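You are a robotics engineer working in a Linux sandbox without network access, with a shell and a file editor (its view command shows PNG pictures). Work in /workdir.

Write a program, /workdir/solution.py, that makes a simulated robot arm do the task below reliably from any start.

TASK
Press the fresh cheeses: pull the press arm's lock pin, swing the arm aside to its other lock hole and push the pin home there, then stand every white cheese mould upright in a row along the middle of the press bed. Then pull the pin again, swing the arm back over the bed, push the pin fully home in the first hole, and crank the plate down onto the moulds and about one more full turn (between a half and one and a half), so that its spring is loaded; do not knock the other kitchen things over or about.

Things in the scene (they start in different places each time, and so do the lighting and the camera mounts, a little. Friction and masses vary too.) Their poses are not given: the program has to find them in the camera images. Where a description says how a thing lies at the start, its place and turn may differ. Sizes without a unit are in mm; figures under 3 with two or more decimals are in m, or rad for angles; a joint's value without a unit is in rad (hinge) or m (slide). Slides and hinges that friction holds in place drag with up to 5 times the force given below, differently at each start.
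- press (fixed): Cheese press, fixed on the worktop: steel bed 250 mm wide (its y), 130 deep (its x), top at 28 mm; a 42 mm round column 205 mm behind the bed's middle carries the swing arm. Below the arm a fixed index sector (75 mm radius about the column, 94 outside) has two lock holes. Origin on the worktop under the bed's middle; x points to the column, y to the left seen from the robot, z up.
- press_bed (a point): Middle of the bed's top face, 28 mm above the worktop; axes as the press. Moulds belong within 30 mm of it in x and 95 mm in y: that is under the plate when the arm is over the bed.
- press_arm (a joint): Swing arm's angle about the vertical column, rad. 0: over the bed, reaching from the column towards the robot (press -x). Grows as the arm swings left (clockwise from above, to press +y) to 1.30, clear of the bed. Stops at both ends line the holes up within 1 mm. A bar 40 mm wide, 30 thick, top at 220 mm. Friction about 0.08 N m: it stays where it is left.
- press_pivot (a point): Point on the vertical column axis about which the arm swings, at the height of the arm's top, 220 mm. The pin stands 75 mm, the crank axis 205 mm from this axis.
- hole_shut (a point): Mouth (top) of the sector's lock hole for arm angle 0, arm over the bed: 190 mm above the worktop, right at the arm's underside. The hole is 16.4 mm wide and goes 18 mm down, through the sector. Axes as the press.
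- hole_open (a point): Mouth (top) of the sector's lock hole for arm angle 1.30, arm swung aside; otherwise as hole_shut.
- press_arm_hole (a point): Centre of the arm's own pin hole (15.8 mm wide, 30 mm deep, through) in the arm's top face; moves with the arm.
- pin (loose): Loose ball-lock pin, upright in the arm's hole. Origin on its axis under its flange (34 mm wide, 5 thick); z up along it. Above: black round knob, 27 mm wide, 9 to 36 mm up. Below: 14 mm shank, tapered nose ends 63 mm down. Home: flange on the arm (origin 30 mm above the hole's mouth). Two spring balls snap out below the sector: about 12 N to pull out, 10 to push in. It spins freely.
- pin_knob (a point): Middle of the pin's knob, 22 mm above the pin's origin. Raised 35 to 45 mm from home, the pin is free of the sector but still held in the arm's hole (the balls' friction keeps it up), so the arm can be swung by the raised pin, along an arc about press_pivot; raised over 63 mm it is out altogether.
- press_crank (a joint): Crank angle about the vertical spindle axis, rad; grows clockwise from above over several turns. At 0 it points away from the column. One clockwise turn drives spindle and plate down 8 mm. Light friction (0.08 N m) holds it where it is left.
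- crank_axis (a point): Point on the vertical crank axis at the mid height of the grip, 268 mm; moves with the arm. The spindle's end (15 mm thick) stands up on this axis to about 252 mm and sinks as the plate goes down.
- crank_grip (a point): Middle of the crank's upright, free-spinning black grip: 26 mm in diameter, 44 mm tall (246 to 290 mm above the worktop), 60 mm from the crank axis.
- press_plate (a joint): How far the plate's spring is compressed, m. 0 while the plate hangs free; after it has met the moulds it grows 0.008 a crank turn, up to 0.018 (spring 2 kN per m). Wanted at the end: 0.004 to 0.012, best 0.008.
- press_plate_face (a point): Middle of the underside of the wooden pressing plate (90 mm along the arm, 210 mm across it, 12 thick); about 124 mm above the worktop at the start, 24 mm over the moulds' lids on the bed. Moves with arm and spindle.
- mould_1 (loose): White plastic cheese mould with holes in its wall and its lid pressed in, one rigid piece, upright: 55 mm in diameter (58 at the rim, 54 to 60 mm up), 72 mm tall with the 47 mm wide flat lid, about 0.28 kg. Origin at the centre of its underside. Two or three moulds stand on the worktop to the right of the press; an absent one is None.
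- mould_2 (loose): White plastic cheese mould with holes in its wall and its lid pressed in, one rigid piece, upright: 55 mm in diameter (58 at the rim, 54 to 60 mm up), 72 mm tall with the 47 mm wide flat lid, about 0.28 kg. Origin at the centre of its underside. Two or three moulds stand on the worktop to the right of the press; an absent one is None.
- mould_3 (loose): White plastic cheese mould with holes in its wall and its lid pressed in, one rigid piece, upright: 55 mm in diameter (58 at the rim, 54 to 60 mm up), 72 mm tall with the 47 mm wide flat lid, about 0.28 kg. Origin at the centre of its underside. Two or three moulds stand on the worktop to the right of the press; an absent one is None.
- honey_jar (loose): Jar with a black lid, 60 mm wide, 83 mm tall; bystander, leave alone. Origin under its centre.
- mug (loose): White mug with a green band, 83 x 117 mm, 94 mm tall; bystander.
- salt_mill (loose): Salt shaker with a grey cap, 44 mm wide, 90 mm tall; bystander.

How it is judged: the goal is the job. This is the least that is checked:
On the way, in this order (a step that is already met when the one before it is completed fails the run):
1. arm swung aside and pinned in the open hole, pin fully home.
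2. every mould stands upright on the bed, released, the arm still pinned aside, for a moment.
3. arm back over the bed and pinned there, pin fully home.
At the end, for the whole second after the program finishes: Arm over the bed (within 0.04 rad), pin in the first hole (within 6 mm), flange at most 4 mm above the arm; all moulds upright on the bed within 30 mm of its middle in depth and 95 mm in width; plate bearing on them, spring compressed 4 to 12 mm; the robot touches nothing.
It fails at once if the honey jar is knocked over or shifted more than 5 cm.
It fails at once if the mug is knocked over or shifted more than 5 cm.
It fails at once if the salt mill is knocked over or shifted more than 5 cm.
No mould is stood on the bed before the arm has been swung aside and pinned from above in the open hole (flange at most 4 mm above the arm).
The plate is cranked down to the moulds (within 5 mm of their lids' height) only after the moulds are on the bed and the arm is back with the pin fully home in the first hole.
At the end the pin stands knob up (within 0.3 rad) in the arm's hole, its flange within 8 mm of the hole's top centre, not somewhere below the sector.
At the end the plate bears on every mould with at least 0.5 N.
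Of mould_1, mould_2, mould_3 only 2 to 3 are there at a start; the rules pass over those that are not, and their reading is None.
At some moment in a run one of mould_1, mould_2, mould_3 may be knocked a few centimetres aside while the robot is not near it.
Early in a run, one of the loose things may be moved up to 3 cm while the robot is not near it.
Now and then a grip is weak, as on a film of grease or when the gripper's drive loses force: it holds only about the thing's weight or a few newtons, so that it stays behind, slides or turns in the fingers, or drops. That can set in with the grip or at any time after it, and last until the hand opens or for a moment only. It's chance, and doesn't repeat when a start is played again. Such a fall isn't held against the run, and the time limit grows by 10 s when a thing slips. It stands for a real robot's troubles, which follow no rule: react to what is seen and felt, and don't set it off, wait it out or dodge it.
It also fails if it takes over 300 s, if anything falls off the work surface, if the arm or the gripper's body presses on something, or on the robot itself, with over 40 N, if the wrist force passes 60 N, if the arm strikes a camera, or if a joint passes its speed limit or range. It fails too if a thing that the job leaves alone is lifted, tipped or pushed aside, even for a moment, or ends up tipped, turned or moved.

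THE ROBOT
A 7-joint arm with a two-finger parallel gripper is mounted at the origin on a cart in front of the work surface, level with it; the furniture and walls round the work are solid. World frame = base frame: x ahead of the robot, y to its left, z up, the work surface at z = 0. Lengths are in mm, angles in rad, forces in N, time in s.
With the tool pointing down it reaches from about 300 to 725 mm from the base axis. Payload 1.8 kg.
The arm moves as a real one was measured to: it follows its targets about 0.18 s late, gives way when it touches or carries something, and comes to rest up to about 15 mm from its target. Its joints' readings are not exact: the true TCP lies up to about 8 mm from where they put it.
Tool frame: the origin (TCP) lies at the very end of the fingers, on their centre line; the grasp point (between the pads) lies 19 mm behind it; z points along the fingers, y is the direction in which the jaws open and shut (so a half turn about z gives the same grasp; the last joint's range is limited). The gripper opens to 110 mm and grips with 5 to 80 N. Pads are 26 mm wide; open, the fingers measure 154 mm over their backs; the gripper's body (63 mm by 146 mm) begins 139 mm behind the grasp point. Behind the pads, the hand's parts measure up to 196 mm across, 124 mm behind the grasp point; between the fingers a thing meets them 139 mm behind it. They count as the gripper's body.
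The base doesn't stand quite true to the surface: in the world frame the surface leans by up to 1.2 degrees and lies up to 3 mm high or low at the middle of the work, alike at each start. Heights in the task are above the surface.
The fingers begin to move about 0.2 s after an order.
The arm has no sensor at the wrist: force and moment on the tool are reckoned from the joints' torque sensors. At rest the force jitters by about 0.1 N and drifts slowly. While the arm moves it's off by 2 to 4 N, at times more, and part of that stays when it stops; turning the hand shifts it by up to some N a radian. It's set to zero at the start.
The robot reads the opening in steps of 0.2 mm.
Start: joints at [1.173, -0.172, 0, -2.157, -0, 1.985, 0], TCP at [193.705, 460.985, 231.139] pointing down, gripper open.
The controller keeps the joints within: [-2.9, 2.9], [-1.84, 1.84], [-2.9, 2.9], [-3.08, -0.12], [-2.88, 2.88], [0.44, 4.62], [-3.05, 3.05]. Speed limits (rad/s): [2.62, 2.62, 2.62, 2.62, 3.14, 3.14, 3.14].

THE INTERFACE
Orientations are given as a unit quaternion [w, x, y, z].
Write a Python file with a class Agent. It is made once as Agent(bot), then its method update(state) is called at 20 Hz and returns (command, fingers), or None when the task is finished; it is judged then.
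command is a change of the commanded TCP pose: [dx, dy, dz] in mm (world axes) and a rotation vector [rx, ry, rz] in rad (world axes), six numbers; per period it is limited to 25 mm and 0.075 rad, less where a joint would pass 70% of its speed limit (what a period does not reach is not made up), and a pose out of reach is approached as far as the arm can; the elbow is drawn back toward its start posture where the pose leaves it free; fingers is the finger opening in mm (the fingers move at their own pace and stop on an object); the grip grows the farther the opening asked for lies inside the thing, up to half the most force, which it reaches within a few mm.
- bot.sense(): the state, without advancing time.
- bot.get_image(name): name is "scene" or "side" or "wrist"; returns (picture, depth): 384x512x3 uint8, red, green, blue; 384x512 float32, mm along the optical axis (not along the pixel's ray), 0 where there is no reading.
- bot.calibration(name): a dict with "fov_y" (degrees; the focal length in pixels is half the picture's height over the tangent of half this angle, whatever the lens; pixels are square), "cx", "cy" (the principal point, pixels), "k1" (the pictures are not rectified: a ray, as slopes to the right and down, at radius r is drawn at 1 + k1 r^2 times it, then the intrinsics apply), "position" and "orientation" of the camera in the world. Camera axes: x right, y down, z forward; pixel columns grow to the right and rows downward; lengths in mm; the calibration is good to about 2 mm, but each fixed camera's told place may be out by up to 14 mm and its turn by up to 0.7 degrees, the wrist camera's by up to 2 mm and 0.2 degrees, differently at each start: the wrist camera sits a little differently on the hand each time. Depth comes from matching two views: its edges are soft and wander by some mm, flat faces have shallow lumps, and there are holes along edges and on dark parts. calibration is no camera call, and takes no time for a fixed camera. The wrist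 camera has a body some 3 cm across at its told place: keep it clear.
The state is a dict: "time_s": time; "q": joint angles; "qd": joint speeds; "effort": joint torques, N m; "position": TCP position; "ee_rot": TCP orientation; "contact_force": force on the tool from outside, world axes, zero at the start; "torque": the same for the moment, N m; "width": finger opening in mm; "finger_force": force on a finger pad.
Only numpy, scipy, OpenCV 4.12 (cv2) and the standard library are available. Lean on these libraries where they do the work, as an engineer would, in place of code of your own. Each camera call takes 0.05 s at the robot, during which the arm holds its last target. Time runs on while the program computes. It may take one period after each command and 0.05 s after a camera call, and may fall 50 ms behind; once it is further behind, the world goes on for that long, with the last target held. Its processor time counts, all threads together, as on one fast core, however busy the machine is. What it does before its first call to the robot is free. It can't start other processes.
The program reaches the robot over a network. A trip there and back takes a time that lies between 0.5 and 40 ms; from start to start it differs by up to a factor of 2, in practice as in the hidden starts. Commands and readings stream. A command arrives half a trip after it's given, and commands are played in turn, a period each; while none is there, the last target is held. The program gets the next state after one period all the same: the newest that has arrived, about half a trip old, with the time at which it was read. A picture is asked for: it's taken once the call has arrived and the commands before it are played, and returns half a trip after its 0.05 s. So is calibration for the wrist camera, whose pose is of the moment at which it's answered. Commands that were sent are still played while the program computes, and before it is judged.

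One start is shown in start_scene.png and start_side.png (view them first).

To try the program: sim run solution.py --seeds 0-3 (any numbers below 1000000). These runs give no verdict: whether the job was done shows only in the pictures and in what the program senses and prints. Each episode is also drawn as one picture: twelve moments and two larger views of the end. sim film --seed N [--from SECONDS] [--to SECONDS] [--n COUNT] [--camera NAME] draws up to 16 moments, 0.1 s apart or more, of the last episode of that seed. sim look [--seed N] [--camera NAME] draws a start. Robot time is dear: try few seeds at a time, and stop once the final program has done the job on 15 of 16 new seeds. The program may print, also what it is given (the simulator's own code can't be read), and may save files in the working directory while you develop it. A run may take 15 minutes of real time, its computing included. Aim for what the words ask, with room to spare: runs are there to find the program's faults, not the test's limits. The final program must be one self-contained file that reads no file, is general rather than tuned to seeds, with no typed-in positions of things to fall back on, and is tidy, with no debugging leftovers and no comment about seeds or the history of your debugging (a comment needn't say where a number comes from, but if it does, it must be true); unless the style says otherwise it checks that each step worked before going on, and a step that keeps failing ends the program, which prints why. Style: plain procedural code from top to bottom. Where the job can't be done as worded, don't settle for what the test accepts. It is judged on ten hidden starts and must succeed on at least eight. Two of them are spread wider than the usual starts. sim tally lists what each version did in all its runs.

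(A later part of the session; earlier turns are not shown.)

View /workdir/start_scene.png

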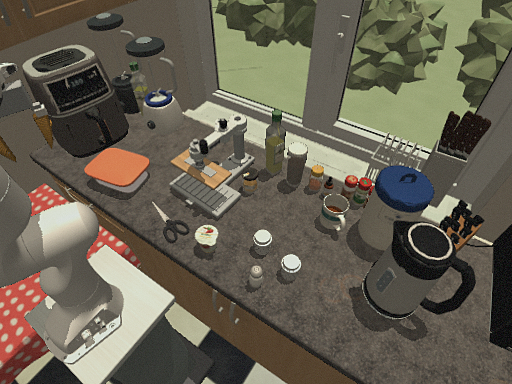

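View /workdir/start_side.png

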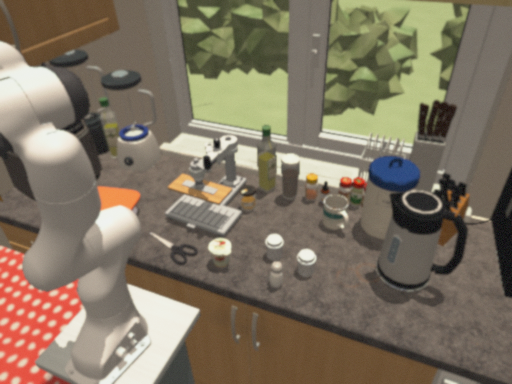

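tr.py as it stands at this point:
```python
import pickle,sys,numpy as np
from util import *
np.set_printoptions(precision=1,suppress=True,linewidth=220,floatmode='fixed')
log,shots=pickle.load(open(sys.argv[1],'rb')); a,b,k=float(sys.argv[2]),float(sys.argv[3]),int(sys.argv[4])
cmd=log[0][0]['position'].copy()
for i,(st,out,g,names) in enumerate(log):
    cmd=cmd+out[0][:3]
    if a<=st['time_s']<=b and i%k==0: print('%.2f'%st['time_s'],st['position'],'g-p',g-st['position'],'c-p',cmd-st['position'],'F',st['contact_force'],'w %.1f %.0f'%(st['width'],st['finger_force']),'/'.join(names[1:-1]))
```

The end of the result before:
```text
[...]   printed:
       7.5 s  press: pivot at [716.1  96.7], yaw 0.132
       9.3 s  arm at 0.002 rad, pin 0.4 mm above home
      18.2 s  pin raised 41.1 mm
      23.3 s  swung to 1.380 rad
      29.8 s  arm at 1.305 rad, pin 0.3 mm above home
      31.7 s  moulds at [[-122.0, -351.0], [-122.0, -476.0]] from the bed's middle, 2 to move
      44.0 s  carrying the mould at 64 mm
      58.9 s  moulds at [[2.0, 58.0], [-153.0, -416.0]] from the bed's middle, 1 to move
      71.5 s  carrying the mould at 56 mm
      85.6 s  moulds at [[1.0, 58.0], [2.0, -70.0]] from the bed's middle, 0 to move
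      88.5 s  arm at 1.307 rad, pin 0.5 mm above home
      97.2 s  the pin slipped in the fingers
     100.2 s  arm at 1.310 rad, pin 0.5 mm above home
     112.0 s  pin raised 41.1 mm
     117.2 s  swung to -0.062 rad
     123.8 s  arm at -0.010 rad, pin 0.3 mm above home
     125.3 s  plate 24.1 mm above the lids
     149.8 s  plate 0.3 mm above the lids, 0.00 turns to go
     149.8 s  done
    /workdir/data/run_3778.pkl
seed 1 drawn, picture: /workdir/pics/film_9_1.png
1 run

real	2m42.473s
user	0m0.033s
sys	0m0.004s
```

```bash
cd /workdir; python3 tr.py data/run_3778.pkl 15 27 5;python3 tr.py data/run_3778.pkl 40 57 5
```

```bash
cd /workdir; python3 tr.py data/run_3778.pkl 90 98 5;python3 tr.py data/run_3778.pkl 101 112 6; python3 tr.py data/run_3778.pkl 131 139 5
```

View /workdir/pics/film_9_1.png

```text
15.07 [634.1  89.3 252.3] g-p [ 0.6  0.2 -0.8] c-p [-3.9 -4.2 13.0] F [-0.6 -0.1 -4.0] w 23.4 40 raise_pin/settle/come_to_rest
15.32 [634.2  89.2 254.7] g-p [ 0.6  0.2 -3.0] c-p [-3.9 -4.1 10.3] F [-1.3 -0.3 -4.3] w 23.4 40 raise_pin/move
15.57 [633.9  89.2 254.8] g-p [0.7 0.3 1.7] c-p [-3.9 -4.0 13.6] F [-0.9 -0.5 -5.2] w 23.4 40 raise_pin/move
15.82 [633.6  89.1 256.5] g-p [0.8 0.5 8.2] c-p [-3.8 -3.9 19.9] F [-0.9  0.9 -7.9] w 23.4 40 raise_pin/move
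16.07 [633.4  89.1 265.4] g-p [0.8 0.6 7.1] c-p [-3.8 -3.8 19.6] F [-0.9 -0.7 -4.3] w 23.4 40 raise_pin/move
16.32 [633.2  89.0 274.8] g-p [ 0.9  0.7 -0.2] c-p [-3.6 -3.7 12.2] F [ 0.1  1.8 -4.6] w 23.4 40 raise_pin/move
16.57 [633.2  89.0 279.2] g-p [ 0.9  0.7 -4.6] c-p [-3.6 -3.7  6.3] F [-0.7  0.8 -2.5] w 23.4 40 raise_pin/settle
16.82 [633.2  89.0 279.7] g-p [ 0.9  0.7 -5.1] c-p [-3.6 -3.7  3.5] F [-1.5  0.9 -1.5] w 23.4 40 raise_pin/settle
17.07 [633.2  89.0 279.7] g-p [ 0.9  0.7 -5.0] c-p [-3.6 -3.7  1.2] F [-1.5  0.8 -0.9] w 23.4 40 raise_pin/settle
17.32 [633.2  89.0 279.6] g-p [ 0.9  0.7 -5.0] c-p [-3.6 -3.7 -0.9] F [-1.7  1.2  0.3] w 23.4 40 raise_pin/settle
17.57 [633.2  89.0 279.5] g-p [ 0.9  0.7 -4.8] c-p [-3.6 -3.7 -3.0] F [-1.7  1.3  0.5] w 23.4 40 raise_pin/settle
17.82 [633.0  88.9 277.7] g-p [ 1.1  0.8 -3.0] c-p [-3.5 -3.6 -2.9] F [-0.5  3.2  1.4] w 23.4 40 raise_pin/settle
18.07 [632.9  88.9 275.9] g-p [ 1.2  0.8 -1.2] c-p [-3.3 -3.6 -1.9] F [-0.9  2.5  1.5] w 23.4 40 raise_pin/settle
18.40 [632.8  88.8 275.6] g-p [0.7 0.3 0.0] c-p [-3.8 -4.1 -1.0] F [0.1 1.5 1.5] w 23.4 40 swing/lead_round
18.65 [632.8  88.9 275.6] g-p [ 0.4  3.4 -0.0] c-p [-4.2 -0.9 -1.1] F [-0.0  1.1  1.4] w 23.4 40 swing/lead_round
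18.90 [632.7  89.6 275.6] g-p [ 0.1 11.2 -0.1] c-p [-4.5  6.8 -1.2] F [ 0.7 -1.4  0.8] w 23.4 40 swing/lead_round
19.15 [632.6  91.0 275.5] g-p [ 0.5 21.5 -0.1] c-p [-4.0 17.1 -1.2] F [ 0.9 -4.5  0.5] w 23.4 40 swing/lead_round
19.40 [632.9  92.7 275.2] g-p [ 1.2 34.4  0.1] c-p [-3.3 30.0 -0.9] F [ 3.0 -7.0 -0.5] w 23.4 40 swing/lead_round
19.65 [633.4  99.3 274.9] g-p [ 4.1 44.3  0.4] c-p [-0.4 39.9 -0.5] F [-1.7 -6.9  1.4] w 23.4 40 swing/lead_round
19.90 [634.5 112.4 274.1] g-p [11.1 45.6  1.2] c-p [ 6.5 41.3  0.7] F [-1.0 -6.6  0.5] w 23.4 40 swing/lead_round
20.15 [638.6 126.2 273.8] g-p [17.7 41.7  1.8] c-p [13.1 37.3  1.9] F [-3.2 -4.4  0.2] w 23.4 40 swing/lead_round
20.40 [644.2 136.8 273.2] g-p [22.6 37.7  2.6] c-p [18.1 33.4  3.7] F [-4.7 -3.4 -0.1] w 23.4 40 swing/lead_round
20.65 [650.4 144.5 272.6] g-p [26.4 34.7  3.4] c-p [21.9 30.3  5.9] F [-6.0 -5.3  1.2] w 23.4 40 swing/lead_round
20.90 [656.7 151.1 272.6] g-p [30.1 31.2  3.7] c-p [25.6 26.9  7.7] F [-7.4 -2.9 -2.6] w 23.4 40 swing/lead_round
21.15 [663.6 156.9 272.8] g-p [33.1 27.1  3.8] c-p [28.6 22.7  9.4] F [-7.4 -2.2 -3.6] w 23.4 40 swing/lead_round
21.40 [670.9 161.7 273.0] g-p [35.4 22.8  3.9] c-p [30.9 18.4 11.1] F [-9.4 -0.2 -1.3] w 23.4 40 swing/lead_round
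21.65 [678.3 165.3 273.2] g-p [36.6 18.3  3.9] c-p [32.0 13.9 12.8] F [-10.3   1.5  -2.6] w 23.4 40 swing/lead_round
21.90 [683.9 167.0 273.6] g-p [34.9 14.9  3.6] c-p [30.4 10.5 14.1] F [-12.7   2.2  -1.5] w 23.4 40 swing/lead_round
22.15 [684.1 167.4 274.7] g-p [35.7 14.8  2.5] c-p [31.2 10.4 14.3] F [-11.7   2.0  -2.8] w 23.4 40 swing/lead_round
22.40 [684.1 167.6 274.9] g-p [36.7 14.8  2.3] c-p [32.2 10.4 15.2] F [-11.9   1.3  -2.1] w 23.4 40 swing/lead_round
22.65 [684.0 167.9 275.0] g-p [37.8 14.9  2.3] c-p [33.2 10.5 16.2] F [-12.3   1.2  -1.5] w 23.4 40 swing/lead_round
22.90 [684.2 168.1 275.1] g-p [38.6 14.9  2.2] c-p [34.0 10.5 17.1] F [-11.8   1.1  -1.8] w 23.4 40 swing/lead_round
23.15 [684.5 168.4 275.4] g-p [39.1 14.7  1.9] c-p [34.6 10.3 17.7] F [-13.9   1.8  -1.6] w 23.4 40 swing/lead_round
23.40 [684.8 168.5 276.4] g-p [36.5 13.6  0.8] c-p [32.0  9.2 17.2] F [-13.9   1.0  -3.3] w 23.4 40 push_pin_home/move
23.65 [684.2 168.2 276.9] g-p [18.7  7.0 -0.1] c-p [14.2  2.6 16.6] F [-11.9   2.6  -2.5] w 23.4 40 push_pin_home/move
23.90 [681.6 167.5 279.7] g-p [18.8  6.8 -7.4] c-p [14.3  2.4  9.1] F [-8.0  2.5 -5.2] w 23.4 40 push_pin_home/press_down
24.15 [680.5 167.3 280.6] g-p [ 20.2   6.8 -19.6] c-p [15.7  2.5 -3.1] F [-10.1   2.9   0.1] w 23.4 40 push_pin_home/press_down
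24.40 [680.3 167.4 274.8] g-p [ 20.8   6.7 -25.0] c-p [16.2  2.3 -8.5] F [-10.6   4.1   1.5] w 23.4 40 push_pin_home/press_down
24.65 [680.5 167.5 264.2] g-p [ 20.9   6.5 -25.7] c-p [16.4  2.1 -9.2] F [-8.5  3.0  3.0] w 23.4 40 push_pin_home/press_down
24.90 [680.1 167.3 251.8] g-p [ 21.6   6.5 -24.5] c-p [17.1  2.2 -8.0] F [-8.2  1.9  2.4] w 23.4 40 push_pin_home/press_down
25.15 [680.2 167.5 239.7] g-p [ 21.8   6.3 -23.7] c-p [17.2  1.9 -7.2] F [-5.3  4.5  0.3] w 23.4 40 push_pin_home/press_down
25.40 [681.3 168.1 236.3] g-p [ 21.0   5.6 -31.5] c-p [ 16.5   1.2 -15.0] F [-10.7   3.9   9.7] w 23.4 40 push_pin_home/press_down
25.65 [681.3 168.1 236.0] g-p [ 21.3   5.5 -42.5] c-p [ 16.8   1.1 -26.0] F [-11.7   3.6  15.0] w 23.4 40 push_pin_home/press_down
25.90 [681.4 168.2 235.7] g-p [ 21.6   5.3 -53.4] c-p [ 17.0   1.0 -36.9] F [-13.0   4.2  20.0] w 23.6 41 push_pin_home/press_down
26.15 [681.4 168.2 235.6] g-p [ 21.5   5.3 -53.1] c-p [ 16.9   0.9 -36.7] F [-13.1   2.7  21.6] w 23.6 41 release/move
26.40 [681.4 168.2 235.6] g-p [ 14.0   3.4 -34.6] c-p [ 11.0   0.6 -23.9] F [-11.9   2.8  20.1] w 23.6 41 release/move
26.65 [679.2 167.9 236.2] g-p [ 3.3  0.6 -3.5] c-p [ 3.1  0.4 -2.6] F [-2.0  3.5  4.5] w 23.4 40 release/move
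26.90 [679.6 167.7 235.8] g-p [ 1.8  0.5 -0.3] c-p [ 1.8  0.5 -0.3] F [-1.6  3.9  1.3] w 23.4 40 release/come_to_rest/wait
40.11 [ 436.0 -287.9   67.5] g-p [  1.6  -1.4 -28.3] c-p [  2.9   0.1 -34.1] F [-2.7  6.1  0.2] w 86.0 0 pick_mould/descend
40.36 [ 436.2 -287.9   35.0] g-p [ 1.5 -1.5 -7.2] c-p [  3.5  -0.7 -14.3] F [-5.1  5.5 -0.2] w 86.0 0 pick_mould/descend
40.61 [ 436.6 -288.6   20.7] g-p [ 1.1 -0.8  7.0] c-p [ 3.7 -0.5  2.0] F [-2.0  4.6  0.4] w 86.0 0 pick_mould/descend/settle
40.86 [ 437.2 -289.0   20.8] g-p [ 0.5 -0.4  6.9] c-p [ 3.4 -0.3  5.0] F [-2.5  5.2  0.3] w 86.0 0 pick_mould/descend/settle
41.11 [ 437.5 -288.9   21.1] g-p [ 0.3 -0.4  6.6] c-p [ 3.3 -0.5  7.8] F [-2.4  4.9  0.3] w 86.0 0 pick_mould/descend/settle
41.36 [ 438.9 -289.6   23.7] g-p [-1.2  0.2  4.0] c-p [1.7 0.1 7.5] F [-3.6  5.2  0.3] w 86.0 0 pick_mould/descend/settle
41.61 [ 440.2 -290.3   26.2] g-p [-2.4  0.9  1.5] c-p [-0.5  1.1  6.1] F [-4.7  5.5  0.4] w 86.0 0 pick_mould/descend/settle
41.86 [ 440.6 -290.4   26.9] g-p [-2.9  1.0  0.7] c-p [-2.2  1.7  5.8] F [-5.2  4.3  0.8] w 86.0 0 pick_mould/descend/settle
42.11 [ 440.1 -289.9   27.0] g-p [-2.4  0.6  0.7] c-p [-2.9  1.6  6.0] F [-4.3  4.5  1.0] w 86.0 0 pick_mould/descend/settle
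42.36 [ 439.1 -289.1   27.2] g-p [-1.3 -0.3  0.4] c-p [-2.6  0.8  6.0] F [-4.4  4.5  1.0] w 86.0 0 pick_mould/descend/settle
42.61 [ 438.4 -288.6   27.6] g-p [-0.7 -0.8  0.1] c-p [-2.4 -0.0  5.8] F [-4.6  5.1  0.0] w 86.0 0 pick_mould/descend/settle
42.86 [ 438.2 -288.3   27.6] g-p [-0.4 -1.1  0.1] c-p [-2.4 -0.7  5.8] F [-5.3  4.1 -0.8] w 86.0 0 pick_mould/descend/settle
43.11 [ 438.0 -288.2   27.6] g-p [-0.3 -1.2  0.1] c-p [-2.4 -1.4  5.9] F [-5.4  4.3 -0.8] w 86.0 0 pick_mould/descend/settle
43.36 [ 438.0 -288.1   27.6] g-p [-0.3 -1.3  0.1] c-p [-2.5 -2.0  6.0] F [-5.4  4.6 -0.9] w 86.0 0 pick_mould/descend/settle
43.61 [ 438.0 -288.1   27.6] g-p [-0.3 -1.3  0.1] c-p [-2.5 -2.2  6.0] F [-5.1  4.5 -1.1] w 86.0 0 pick_mould/set_fingers/wait
43.86 [ 438.0 -288.0   27.6] g-p [-0.3 -1.4  0.1] c-p [-2.5 -2.2  6.0] F [-4.7  4.2 -1.0] w 63.1 0 pick_mould/set_fingers/wait
44.11 [ 437.8 -287.9   27.6] g-p [-0.1 -1.5  2.2] c-p [-2.3 -2.8  8.1] F [-5.3  3.7 -0.9] w 52.4 40 place_mould/move
44.36 [ 436.9 -287.1   28.2] g-p [ 0.3 -1.9 25.0] c-p [-1.9 -3.9 31.6] F [-5.0  4.0 -3.3] w 52.4 40 place_mould/move
44.61 [ 436.7 -286.3   48.0] g-p [-0.2 -2.4 35.2] c-p [-1.9 -5.7 46.2] F [-3.2  5.6 -5.8] w 52.4 40 place_mould/move
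44.86 [ 438.4 -287.7   85.6] g-p [-2.1 -0.9  6.0] c-p [-4.4 -4.9 20.0] F [-3.4  1.9 -0.3] w 52.4 40 place_mould/move
45.11 [ 436.8 -287.7  100.2] g-p [ 1.0  8.3 -8.6] c-p [-1.9  4.0  2.6] F [-4.3  3.5 -3.0] w 52.4 40 place_mould/move
45.36 [ 439.4 -280.0   99.2] g-p [ 3.6 32.8 -7.9] c-p [ 0.7 29.5 -0.3] F [-2.1  4.6 -1.8] w 52.4 40 place_mould/move
45.61 [ 445.8 -248.1   91.9] g-p [ 2.8 35.3 -1.0] c-p [-0.8 35.9  4.9] F [-3.7  3.3 -1.6] w 52.4 40 place_mould/move
45.86 [ 451.4 -206.5   89.0] g-p [ 2.8 28.2  1.6] c-p [-1.5 30.2  8.2] F [-4.7  4.4 -1.8] w 52.4 40 place_mould/move
46.11 [ 455.4 -170.3   90.6] g-p [ 4.4 26.3 -0.3] c-p [-0.3 28.0  6.6] F [-3.1  5.8 -3.0] w 52.4 40 place_mould/move
46.36 [ 459.1 -136.4   91.0] g-p [ 6.3 26.9 -1.0] c-p [ 2.1 28.1  5.6] F [-2.7  2.1 -1.5] w 52.4 40 place_mould/move
46.61 [ 464.1 -102.5   90.3] g-p [ 6.1 22.4 -0.6] c-p [ 2.9 23.5  5.8] F [-5.1  3.0 -2.1] w 52.4 40 place_mould/move
46.86 [468.8 -74.6  89.7] g-p [ 2.2 -0.3 -0.1] c-p [-0.0  0.3  6.2] F [-2.6  5.1 -2.8] w 52.4 40 place_mould/move
47.11 [470.2 -69.7  89.9] g-p [ 3.2  9.1 -0.3] c-p [1.5 7.6 5.9] F [-3.8  3.7 -1.8] w 52.4 40 place_mould/move
47.36 [472.0 -58.6  89.9] g-p [ 6.8 31.7 -0.7] c-p [ 5.9 30.3  5.4] F [-5.1  2.2 -2.7] w 52.4 40 place_mould/move
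47.61 [475.3 -24.3  89.9] g-p [ 9.1 31.9 -1.0] c-p [ 9.9 33.0  4.8] F [-2.3  3.1 -2.4] w 52.4 40 place_mould/move
47.86 [476.7  13.5  90.2] g-p [13.4 28.4 -1.6] c-p [17.3 30.4  3.7] F [-3.5  5.1 -2.0] w 52.4 40 place_mould/move
48.11 [483.4  46.8  91.9] g-p [12.2 29.6 -3.6] c-p [20.1 32.2  0.5] F [-3.2  4.6 -1.0] w 52.4 40 place_mould/move
48.36 [494.6  80.9  90.2] g-p [ 6.7 29.9 -2.3] c-p [16.6 33.6  0.6] F [-3.6  3.7 -2.0] w 52.4 40 place_mould/move
48.61 [502.7 116.0  87.5] g-p [ 2.7 20.0  0.2] c-p [12.7 24.6  2.8] F [-5.3  4.6 -3.7] w 52.4 40 place_mould/move
48.86 [506.9 142.0  86.5] g-p [-1.1 -3.7  0.7] c-p [8.5 0.3 3.7] F [-2.8  4.5 -1.2] w 52.4 40 place_mould/move
49.11 [507.9 144.4  85.5] g-p [ -1.9  -6.2 -10.0] c-p [ 6.9 -5.3 -6.4] F [-2.8  3.2 -1.0] w 52.4 40 place_mould/move
49.36 [506.2 138.5  77.7] g-p [-0.1 -0.4 -8.1] c-p [ 8.2 -0.6 -5.8] F [-3.0  3.0 -2.8] w 52.4 40 place_mould/move
49.61 [507.1 138.2  69.6] g-p [-0.9 -0.1  0.1] c-p [ 7.3 -0.2  1.4] F [-2.5  4.3 -0.2] w 52.4 40 place_mould/settle/come_to_rest/wait
49.86 [508.8 139.1  69.0] g-p [-2.7 -1.0  0.7] c-p [ 5.5 -1.1  2.0] F [-3.1  1.8  0.2] w 52.4 40 place_mould/settle/come_to_rest
50.11 [509.0 138.8  68.9] g-p [-2.9 -0.7  0.8] c-p [ 5.3 -0.8  2.1] F [-3.7  2.2  0.4] w 52.4 40 place_mould/settle/come_to_rest
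50.36 [509.1 138.5  68.8] g-p [-3.0 -0.4  0.9] c-p [ 5.2 -0.5  2.2] F [-4.0  2.7  1.0] w 52.4 40 place_mould/settle/come_to_rest
50.61 [509.2 138.2  68.7] g-p [-3.1 -0.1  0.9] c-p [ 5.1 -0.2  2.2] F [-3.5  2.2  2.0] w 52.4 40 place_mould/settle/come_to_rest
50.93 [509.4 137.9  68.7] g-p [-3.8 -0.1 -0.5] c-p [ 3.2 -0.1  1.2] F [-3.2  2.7  1.6] w 52.4 40 place_mould/move
51.18 [510.3 137.9  68.0] g-p [-6.4 -0.7 -4.5] c-p [-1.3 -0.8 -2.8] F [-3.4  3.8  0.1] w 52.4 40 place_mould/move
51.43 [507.5 136.9  62.9] g-p [-3.8  0.2  0.4] c-p [-0.7  0.2  1.8] F [-4.0  5.7 -1.5] w 52.4 40 place_mould/settle
51.68 [506.0 136.4  60.3] g-p [-2.3  0.7  2.9] c-p [-0.5  0.9  5.3] F [-4.2  4.7 -2.5] w 52.4 40 place_mould/settle
51.93 [506.2 136.3  60.0] g-p [-2.4  0.8  3.3] c-p [-1.7  1.3  7.1] F [-3.6  5.4 -2.1] w 52.4 40 place_mould/settle
52.18 [506.3 136.2  60.0] g-p [-2.6  1.0  3.3] c-p [-2.9  1.9  8.6] F [-3.6  4.9 -2.0] w 52.4 40 place_mould/settle
52.43 [506.0 135.8  61.1] g-p [-2.3  1.3  2.2] c-p [-3.7  2.8  8.7] F [-3.5  4.9 -2.1] w 52.4 40 place_mould/settle
52.68 [505.3 135.7  62.5] g-p [-1.6  1.4  0.8] c-p [-3.9  3.6  7.9] F [-3.7  4.7 -1.5] w 52.4 40 place_mould/settle
52.93 [504.5 136.4  63.1] g-p [-0.8  0.8  0.2] c-p [-3.2  3.0  7.4] F [-4.0  5.2 -2.1] w 52.4 40 place_mould/settle/come_to_rest
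53.18 [504.3 136.3  63.1] g-p [-0.6  0.8  0.2] c-p [-3.0  3.1  7.4] F [-4.0  5.3 -1.6] w 52.4 40 place_mould/settle/come_to_rest
53.43 [504.3 136.3  63.1] g-p [-0.5  0.9  0.2] c-p [-3.0  3.1  7.4] F [-4.1  5.3 -1.7] w 52.4 40 place_mould/settle/come_to_rest
53.68 [504.3 136.3  63.0] g-p [-0.5  0.9  0.2] c-p [-3.0  3.1  7.4] F [-4.2  5.3 -1.6] w 52.4 40 place_mould/settle/come_to_rest
53.93 [504.2 136.2  63.0] g-p [-0.4  0.9 -3.5] c-p [-2.8  3.2  3.7] F [-4.1  5.2 -1.5] w 52.4 40 place_mould/press_down
54.18 [503.1 135.9  61.3] g-p [ 1.0  1.3 -8.0] c-p [-1.5  3.5 -0.8] F [-4.1  5.6 -2.8] w 52.4 40 place_mould/press_down
54.43 [501.2 135.3  57.8] g-p [  3.0   1.8 -10.8] c-p [ 0.6  4.0 -3.6] F [-4.1  4.3 -1.7] w 52.4 40 place_mould/press_down
54.68 [502.0 135.4  56.9] g-p [  2.5   1.7 -16.1] c-p [ 0.0  3.9 -8.9] F [-3.8  3.8  1.0] w 52.4 40 place_mould/press_down
54.93 [503.2 135.7  56.7] g-p [  1.5   1.4 -22.2] c-p [ -0.9   3.6 -15.0] F [-4.7  4.8  4.5] w 52.4 40 place_mould/press_down
55.18 [503.8 135.9  56.7] g-p [  0.3   0.6 -13.1] c-p [-1.1  2.0 -8.9] F [-5.1  5.5  6.4] w 52.4 40 release/move
55.43 [503.8 135.8  56.7] g-p [-0.4 -0.1 -0.2] c-p [-0.5 -0.1 -0.1] F [-4.5  6.6  3.8] w 52.4 40 release/move
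55.68 [503.6 135.2  56.8] g-p [-0.2  0.6 -0.2] c-p [-0.2  0.6 -0.2] F [-2.8  7.5  0.8] w 52.4 40 release/set_fingers/wait
55.93 [503.4 134.7  56.8] g-p [ 0.0  1.1 -0.1] c-p [ 0.0  1.1 -0.1] F [-3.2  6.8 -0.6] w 59.3 0 release/set_fingers/wait
56.18 [502.1 133.0  56.3] g-p [1.3 2.8 0.4] c-p [1.3 2.8 0.4] F [-3.1  7.1  0.2] w 85.9 0 release/set_fingers/wait
56.43 [502.1 133.0  56.3] g-p [1.2 2.7 3.8] c-p [1.2 2.7 3.8] F [-2.8  7.3  0.1] w 86.0 0 rise/move
56.68 [501.7 132.9  57.7] g-p [ 0.3  2.9 41.4] c-p [ 0.3  2.9 41.4] F [-3.4  5.7 -2.0] w 86.0 0 rise/move
56.93 [504.1 132.6  89.8] g-p [-3.8  3.4 62.3] c-p [-3.8  3.4 62.3] F [-3.7  5.5 -0.7] w 86.0 0 rise/move
```

```text
90.02 [682.5 168.5 309.1] g-p [ -1.8   0.8 -17.4] c-p [ -1.6   4.8 -18.8] F [-2.3  4.8  0.1] w 60.0 0 grasp_post/descend
90.27 [685.6 171.2 288.4] g-p [ -4.5  -2.1 -14.1] c-p [ -6.1   1.5 -16.4] F [-4.3  3.2  0.3] w 60.0 0 grasp_post/descend
90.52 [686.1 172.1 268.2] g-p [ -4.5  -3.2 -11.3] c-p [ -8.4  -0.9 -12.7] F [-3.1  3.2  0.8] w 60.0 0 grasp_post/descend
90.77 [684.2 170.7 252.6] g-p [ -2.2  -2.0 -12.0] c-p [ -7.7  -0.7 -12.6] F [-3.7  4.7 -1.4] w 60.0 0 grasp_post/descend
91.02 [682.3 169.1 238.0] g-p [-0.1 -0.5 -1.9] c-p [-6.1  0.3 -2.4] F [-3.5  6.6 -0.4] w 60.0 0 grasp_post/descend
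91.27 [680.7 168.2 232.8] g-p [1.4 0.5 3.2] c-p [-4.2  1.3  3.8] F [-3.2  4.6  1.2] w 60.0 0 grasp_post/descend/settle
91.52 [680.4 168.1 235.6] g-p [1.7 0.6 0.5] c-p [-3.2  1.7  1.9] F [-3.4  4.4  0.5] w 60.0 0 grasp_post/descend/settle
91.77 [680.5 168.1 236.3] g-p [ 1.6  0.6 -0.3] c-p [-2.5  2.0  1.0] F [-2.6  4.3  0.5] w 60.0 0 grasp_post/descend/settle
92.02 [680.6 168.1 236.3] g-p [ 1.6  0.6 -0.3] c-p [-1.8  2.3  0.9] F [-2.2  4.7  0.6] w 60.0 0 grasp_post/descend/settle
92.27 [680.6 168.0 236.3] g-p [ 1.6  0.6 -0.3] c-p [-1.1  2.6  0.8] F [-2.2  4.7  0.4] w 60.0 0 grasp_post/descend/settle
92.52 [680.6 168.0 236.3] g-p [ 1.6  0.6 -0.3] c-p [-0.4  2.8  0.7] F [-2.0  4.8  0.2] w 60.0 0 grasp_post/descend/settle
92.77 [680.6 168.0 236.3] g-p [ 1.6  0.6 -0.3] c-p [0.3 3.1 0.6] F [-2.1  4.6  0.1] w 60.0 0 grasp_post/descend/settle
93.02 [680.6 168.0 236.3] g-p [ 1.6  0.6 -0.3] c-p [1.0 3.4 0.5] F [-1.9  4.5  0.1] w 60.0 0 grasp_post/descend/settle
93.27 [680.6 168.0 236.3] g-p [ 1.6  0.6 -0.3] c-p [1.7 3.7 0.4] F [-1.8  4.6  0.3] w 60.0 0 grasp_post/descend/settle
93.52 [680.6 168.0 236.3] g-p [ 1.6  0.6 -0.3] c-p [2.4 4.0 0.2] F [-1.9  4.5  0.1] w 60.0 0 grasp_post/descend/settle
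93.77 [680.6 168.0 236.3] g-p [ 1.6  0.6 -0.3] c-p [3.1 4.2 0.1] F [-1.8  4.6  0.2] w 60.0 0 grasp_post/descend/settle
94.02 [680.6 168.0 236.3] g-p [ 1.6  0.6 -0.3] c-p [3.8 4.5 0.0] F [-1.8  4.4  0.3] w 60.0 0 grasp_post/descend/settle
94.27 [680.5 168.0 236.2] g-p [ 1.6  0.6 -0.1] c-p [3.8 4.5 0.1] F [-2.1  4.2  0.4] w 60.0 0 grasp_post/set_fingers/wait
94.52 [680.5 168.0 236.1] g-p [ 1.6  0.6 -0.0] c-p [3.8 4.5 0.3] F [-1.3  4.7  0.5] w 23.4 40 grasp_post/set_fingers/wait
94.77 [680.5 168.0 236.0] g-p [1.6 0.6 1.5] c-p [3.8 4.5 1.8] F [-2.3  4.3  1.3] w 24.6 7 raise_pin/move
95.02 [680.6 168.1 236.2] g-p [1.2 0.7 9.8] c-p [ 3.4  4.6 10.6] F [-2.4  3.9  0.8] w 24.6 6 raise_pin/move
95.27 [680.7 168.0 242.4] g-p [0.9 0.8 9.4] c-p [ 3.1  4.7 12.4] F [-4.1  2.7 -1.6] w 24.3 6 raise_pin/move
95.52 [680.7 167.8 251.1] g-p [0.9 0.9 0.9] c-p [3.1 4.8 5.2] F [-5.2  2.0 -1.4] w 23.7 6 raise_pin/settle
95.77 [680.6 167.8 253.3] g-p [ 0.9  1.0 -1.0] c-p [3.2 4.9 3.1] F [-4.6  1.4 -2.8] w 23.4 6 raise_pin/move
96.02 [680.4 167.7 253.5] g-p [1.0 1.1 3.7] c-p [3.2 5.0 7.3] F [-4.4  1.5 -3.1] w 23.4 6 raise_pin/move
96.27 [679.8 167.4 257.8] g-p [1.4 1.4 7.6] c-p [ 3.6  5.3 11.4] F [-4.3  1.4 -2.2] w 22.3 6 raise_pin/move
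96.52 [680.0 167.4 268.7] g-p [0.9 1.5 4.7] c-p [3.1 5.4 8.3] F [-3.8  5.2 -0.4] w 0.6 0 raise_pin/move
96.77 [678.8 167.0 275.8] g-p [ 2.0  1.9 -0.2] c-p [4.2 5.8 2.7] F [-4.1  3.9  0.4] w 0.5 0 raise_pin/move
97.02 [679.1 167.1 277.2] g-p [ 1.7  1.8 -1.6] c-p [4.0 5.7 0.5] F [-3.9  3.9  1.1] w 0.5 0 raise_pin/settle
97.34 [679.1 167.1 275.4] g-p [1.6 1.7 0.2] c-p [3.6 5.2 2.1] F [-3.5  2.6 -0.3] w 0.5 0 release/move
97.59 [679.1 167.0 275.4] g-p [0.2 0.2 0.4] c-p [0.4 0.6 0.6] F [-3.8  2.6 -0.2] w 0.5 0 release/move
97.84 [679.4 165.6 275.3] g-p [-0.3  1.4  0.5] c-p [-0.3  1.4  0.5] F [-4.0  2.4 -0.6] w 0.5 0 release/come_to_rest/wait
101.07 [676.2 166.4 317.7] g-p [ 3.3  3.0 -1.6] c-p [ 3.3  3.0 -1.6] F [-4.5  2.8  0.4] w 60.0 0 grasp_post/come_to_rest/wait
101.44 [677.4 165.0 316.3] g-p [ 2.2  4.4 -2.7] c-p [ 3.0  6.0 -2.8] F [-4.4  3.0  0.4] w 60.0 0 grasp_post/descend
101.74 [680.9 166.0 312.7] g-p [ -0.7   3.2 -17.5] c-p [  0.4   7.0 -18.6] F [-3.9  2.9  0.8] w 60.0 0 grasp_post/descend
102.04 [685.2 167.9 289.4] g-p [ -4.4   1.0 -15.0] c-p [ -5.2   5.9 -17.8] F [-3.6  5.1 -0.2] w 60.0 0 grasp_post/descend
102.34 [686.6 169.6 264.4] g-p [ -5.1  -1.0 -10.8] c-p [ -8.9   3.9 -12.7] F [-2.3  3.8  0.9] w 60.0 0 grasp_post/descend
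102.64 [684.3 169.9 245.7] g-p [-2.3 -1.4 -8.3] c-p [-8.3  2.8 -9.0] F [-5.0  2.4  0.3] w 60.0 0 grasp_post/descend
102.94 [681.4 169.5 233.5] g-p [ 0.6 -1.1  2.7] c-p [-5.7  2.5  2.8] F [-3.0  6.0 -0.1] w 60.0 0 grasp_post/descend/settle
103.24 [680.2 168.6 235.3] g-p [ 1.8 -0.1  0.9] c-p [-3.6  3.2  2.2] F [-2.6  5.7  1.0] w 60.0 0 grasp_post/descend/settle
103.54 [680.5 168.1 236.5] g-p [ 1.6  0.3 -0.3] c-p [-3.0  3.7  0.9] F [-3.4  4.6  0.0] w 60.0 0 grasp_post/descend/settle
103.84 [680.5 168.0 236.5] g-p [ 1.6  0.4 -0.3] c-p [-2.2  4.0  0.8] F [-3.5  4.2 -0.1] w 60.0 0 grasp_post/descend/settle
104.14 [680.5 168.0 236.5] g-p [ 1.5  0.5 -0.3] c-p [-1.4  4.3  0.6] F [-3.4  4.7 -0.2] w 60.0 0 grasp_post/descend/settle
104.44 [680.5 167.9 236.5] g-p [ 1.5  0.5 -0.3] c-p [-0.5  4.6  0.4] F [-3.3  4.5 -0.4] w 60.0 0 grasp_post/descend/settle
104.74 [680.5 167.9 236.5] g-p [ 1.5  0.5 -0.3] c-p [0.3 4.9 0.3] F [-3.4  4.5 -0.3] w 60.0 0 grasp_post/descend/settle
105.04 [680.5 167.9 236.5] g-p [ 1.5  0.5 -0.3] c-p [1.1 5.2 0.1] F [-3.5  4.6 -0.4] w 60.0 0 grasp_post/descend/settle
105.34 [680.5 167.9 236.5] g-p [ 1.5  0.5 -0.3] c-p [ 2.0  5.4 -0.0] F [-3.6  4.4 -0.4] w 60.0 0 grasp_post/descend/settle
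105.64 [680.5 167.9 236.5] g-p [ 1.5  0.5 -0.3] c-p [ 2.8  5.7 -0.2] F [-3.4  4.4 -0.5] w 60.0 0 grasp_post/descend/settle
105.94 [680.5 168.0 236.5] g-p [ 1.5  0.5 -0.3] c-p [ 3.2  5.8 -0.3] F [-3.5  4.6 -0.5] w 60.0 0 grasp_post/set_fingers/wait
106.24 [680.5 168.0 236.5] g-p [ 1.5  0.5 -0.3] c-p [ 3.2  5.8 -0.3] F [-3.7  4.5 -0.7] w 37.1 0 grasp_post/set_fingers/wait
106.54 [680.5 168.0 236.5] g-p [1.5 0.5 1.2] c-p [3.2 5.8 1.1] F [-3.9  4.2  0.0] w 21.7 40 raise_pin/move
106.84 [680.6 168.0 236.6] g-p [ 1.0  0.5 11.4] c-p [ 2.7  5.8 12.0] F [-4.6  4.2 -1.7] w 21.7 40 raise_pin/move
107.14 [680.0 167.7 239.1] g-p [ 1.5  0.9 13.1] c-p [ 3.2  6.2 18.3] F [-3.0  3.7 -6.3] w 21.7 40 raise_pin/move
107.44 [680.0 167.6 246.9] g-p [1.5 0.9 5.3] c-p [ 3.1  6.2 15.1] F [-4.0  3.7 -6.0] w 21.7 40 raise_pin/settle/come_to_rest/wait
107.74 [680.2 167.6 252.8] g-p [ 1.4  0.9 -0.6] c-p [3.0 6.2 9.2] F [-2.9  2.1 -3.8] w 21.7 40 raise_pin/settle/come_to_rest
108.04 [680.2 167.6 253.6] g-p [1.2 1.0 2.2] c-p [ 2.8  6.3 11.3] F [-3.3  1.7 -3.0] w 21.7 40 raise_pin/move
108.34 [680.0 167.6 256.4] g-p [1.1 1.0 9.4] c-p [ 2.7  6.4 18.9] F [-3.2  4.3 -6.1] w 21.7 40 raise_pin/move
108.64 [679.9 167.6 264.9] g-p [0.9 1.1 9.9] c-p [ 2.6  6.4 22.0] F [-3.6  3.6 -5.4] w 21.7 40 raise_pin/move
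108.94 [679.6 167.5 277.1] g-p [ 1.2  1.2 -1.1] c-p [ 2.8  6.5 11.7] F [-2.7  4.0 -5.0] w 21.7 40 raise_pin/settle
109.24 [679.5 167.5 280.2] g-p [ 1.2  1.2 -4.2] c-p [2.9 6.5 6.7] F [-3.0  3.9 -2.8] w 21.7 40 raise_pin/settle
109.54 [679.5 167.5 280.2] g-p [ 1.2  1.2 -4.1] c-p [2.9 6.5 4.5] F [-3.2  3.7 -2.4] w 21.7 40 raise_pin/settle
109.84 [679.5 167.5 280.1] g-p [ 1.2  1.2 -4.1] c-p [2.9 6.5 2.3] F [-3.1  3.6 -1.7] w 21.7 40 raise_pin/settle
110.14 [679.5 167.5 280.0] g-p [ 1.2  1.2 -4.0] c-p [2.9 6.5 0.2] F [-3.2  3.3 -0.7] w 21.7 40 raise_pin/settle
110.44 [679.5 167.5 280.0] g-p [ 1.2  1.2 -3.9] c-p [ 2.9  6.5 -1.8] F [-3.2  3.3  0.3] w 21.7 40 raise_pin/settle
110.74 [679.4 167.6 278.7] g-p [ 1.4  1.1 -2.7] c-p [ 3.0  6.4 -2.5] F [-1.8  4.2  1.0] w 21.7 40 raise_pin/settle
111.04 [679.3 167.6 277.1] g-p [ 1.4  1.1 -1.1] c-p [ 3.1  6.4 -1.8] F [-0.9  4.0  3.1] w 21.7 40 raise_pin/settle
111.34 [679.4 167.6 277.1] g-p [ 1.4  1.1 -1.1] c-p [ 3.0  6.4 -2.3] F [-0.7  3.7  2.7] w 21.7 40 raise_pin/settle
111.64 [679.4 167.6 277.1] g-p [ 1.3  1.1 -1.1] c-p [ 3.0  6.4 -2.9] F [-1.4  3.5  2.9] w 21.7 40 raise_pin/settle
111.94 [679.5 167.6 277.1] g-p [ 1.3  1.1 -1.1] c-p [ 2.9  6.4 -3.3] F [-1.3  3.3  3.4] w 21.7 40 raise_pin/settle/come_to_rest/wait
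131.04 [557.6 109.3 261.9] g-p [ 18.5 -38.5   2.1] c-p [ 13.5 -31.4   4.9] F [-3.0  3.3 -0.7] w 21.3 40 lead_round
131.29 [565.6  84.6 262.0] g-p [  4.5 -40.2   2.0] c-p [ -0.6 -33.1   5.7] F [-1.3  4.0 -1.0] w 21.3 40 lead_round
131.54 [564.1  61.3 262.0] g-p [ -8.8 -38.2   1.7] c-p [-13.9 -31.1   6.4] F [-2.8  3.9 -1.5] w 21.3 40 lead_round
131.79 [556.0  41.1 261.9] g-p [-21.9 -32.8   1.3] c-p [-27.0 -25.6   6.8] F [-0.6  3.2 -4.2] w 21.3 40 lead_round
132.04 [538.7  23.9 261.8] g-p [-29.7 -20.3   0.8] c-p [-34.8 -13.1   7.0] F [ 0.4  0.7 -4.7] w 21.3 40 lead_round
132.29 [514.5  15.1 261.5] g-p [-28.6  -6.0   0.4] c-p [-33.7   1.2   7.0] F [ 0.9 -0.6 -6.9] w 21.3 40 lead_round
132.54 [488.9  17.6 261.1] g-p [-19.7   3.1   0.2] c-p [-24.7  10.2   7.2] F [ 0.3 -1.0 -5.7] w 21.3 40 lead_round
132.79 [470.4  27.0 260.9] g-p [-13.0   7.0   0.0] c-p [-18.1  14.2   7.3] F [ 0.9 -0.5 -4.5] w 21.3 40 lead_round
133.04 [459.3  37.8 260.8] g-p [-11.0  13.1  -0.2] c-p [-16.0  20.2   7.1] F [ 0.9  1.4 -5.8] w 21.3 40 lead_round
133.29 [451.1  52.0 260.7] g-p [-6.6 20.4 -0.4] c-p [-11.6  27.6   6.9] F [ 1.1 -0.9 -5.1] w 21.3 40 lead_round
133.54 [446.4  71.5 260.6] g-p [ 2.4 23.9 -0.3] c-p [-2.6 31.1  6.8] F [-0.7 -1.8 -4.9] w 21.3 40 lead_round
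133.79 [447.2  90.7 260.6] g-p [14.4 25.5 -0.1] c-p [ 9.3 32.7  6.8] F [ 0.2 -1.4 -4.9] w 21.3 40 lead_round
134.04 [453.5 107.5 260.7] g-p [29.2 25.4  0.2] c-p [24.1 32.6  7.0] F [-1.6 -2.4 -3.1] w 21.3 40 lead_round
134.29 [469.9 126.7 260.9] g-p [40.6 12.7  0.7] c-p [35.5 19.8  7.5] F [-4.6  0.5 -3.7] w 21.3 40 lead_round
134.54 [494.9 138.2 261.2] g-p [43.6 -5.3  1.3] c-p [38.6  1.9  8.3] F [-3.5  0.8 -1.8] w 21.3 40 lead_round
134.79 [522.3 137.0 261.5] g-p [ 38.4 -21.5   1.7] c-p [ 33.3 -14.3   9.1] F [-3.8  0.2 -0.7] w 21.3 40 lead_round
135.04 [544.7 124.8 261.8] g-p [ 29.5 -33.8   1.9] c-p [ 24.5 -26.6   9.9] F [-5.6  2.8 -3.0] w 21.3 40 lead_round
135.29 [560.2 104.2 262.1] g-p [ 16.4 -41.1   1.9] c-p [ 11.3 -33.9  10.7] F [-2.7  2.6 -3.3] w 21.3 40 lead_round
135.54 [566.1  78.7 262.1] g-p [  1.4 -41.4   1.9] c-p [ -3.7 -34.3  11.4] F [-2.9  3.5 -0.8] w 21.3 40 lead_round
135.79 [562.7  55.7 262.1] g-p [-12.4 -37.9   1.5] c-p [-17.5 -30.7  11.9] F [-2.8  3.3 -5.1] w 21.3 40 lead_round
136.04 [551.1  35.2 262.1] g-p [-23.6 -28.8   1.0] c-p [-28.7 -21.7  12.1] F [ 0.1  3.1 -5.8] w 21.3 40 lead_round
136.29 [531.6  20.5 261.9] g-p [-28.2 -15.6   0.5] c-p [-33.3  -8.5  12.2] F [ 1.6  0.2 -7.8] w 21.3 40 lead_round
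136.54 [506.5  15.5 261.6] g-p [-23.7  -3.5   0.2] c-p [-28.8   3.7  12.3] F [ 1.4 -0.5 -8.6] w 21.3 40 lead_round
136.79 [483.6  19.9 261.2] g-p [-15.6   3.1   0.1] c-p [-20.7  10.3  12.4] F [-1.3  1.7 -9.2] w 21.3 40 lead_round
137.04 [468.5  28.8 261.1] g-p [-12.4   7.5  -0.2] c-p [-17.5  14.7  12.3] F [ 1.3 -0.4 -6.7] w 21.3 40 lead_round
137.29 [458.1  39.8 260.9] g-p [-10.7  14.8  -0.4] c-p [-15.8  22.0  12.0] F [ 1.9 -0.5 -6.7] w 21.3 40 lead_round
137.54 [449.8  55.8 260.8] g-p [-4.9 21.3 -0.6] c-p [-9.9 28.4 11.7] F [-0.5  0.5 -5.8] w 21.3 40 lead_round
137.79 [446.1  75.6 260.8] g-p [ 4.9 24.3 -0.5] c-p [-0.2 31.5 11.5] F [ 1.1 -1.4 -8.7] w 21.3 40 lead_round
138.04 [447.9  93.7 260.8] g-p [17.6 26.7 -0.3] c-p [12.6 33.9 11.6] F [ 1.4 -2.6 -5.2] w 21.3 40 lead_round
138.29 [455.9 111.5 260.9] g-p [32.8 24.3  0.2] c-p [27.7 31.4 11.8] F [-1.0 -2.1 -3.5] w 21.3 40 lead_round
138.54 [473.9 129.6 261.1] g-p [43.7 10.1  0.7] c-p [38.6 17.2 12.4] F [-5.0  1.4 -4.0] w 21.3 40 lead_round
138.79 [500.5 139.0 261.4] g-p [44.9 -8.9  1.3] c-p [39.8 -1.8 13.1] F [-6.5  1.3 -4.5] w 21.3 40 lead_round
```

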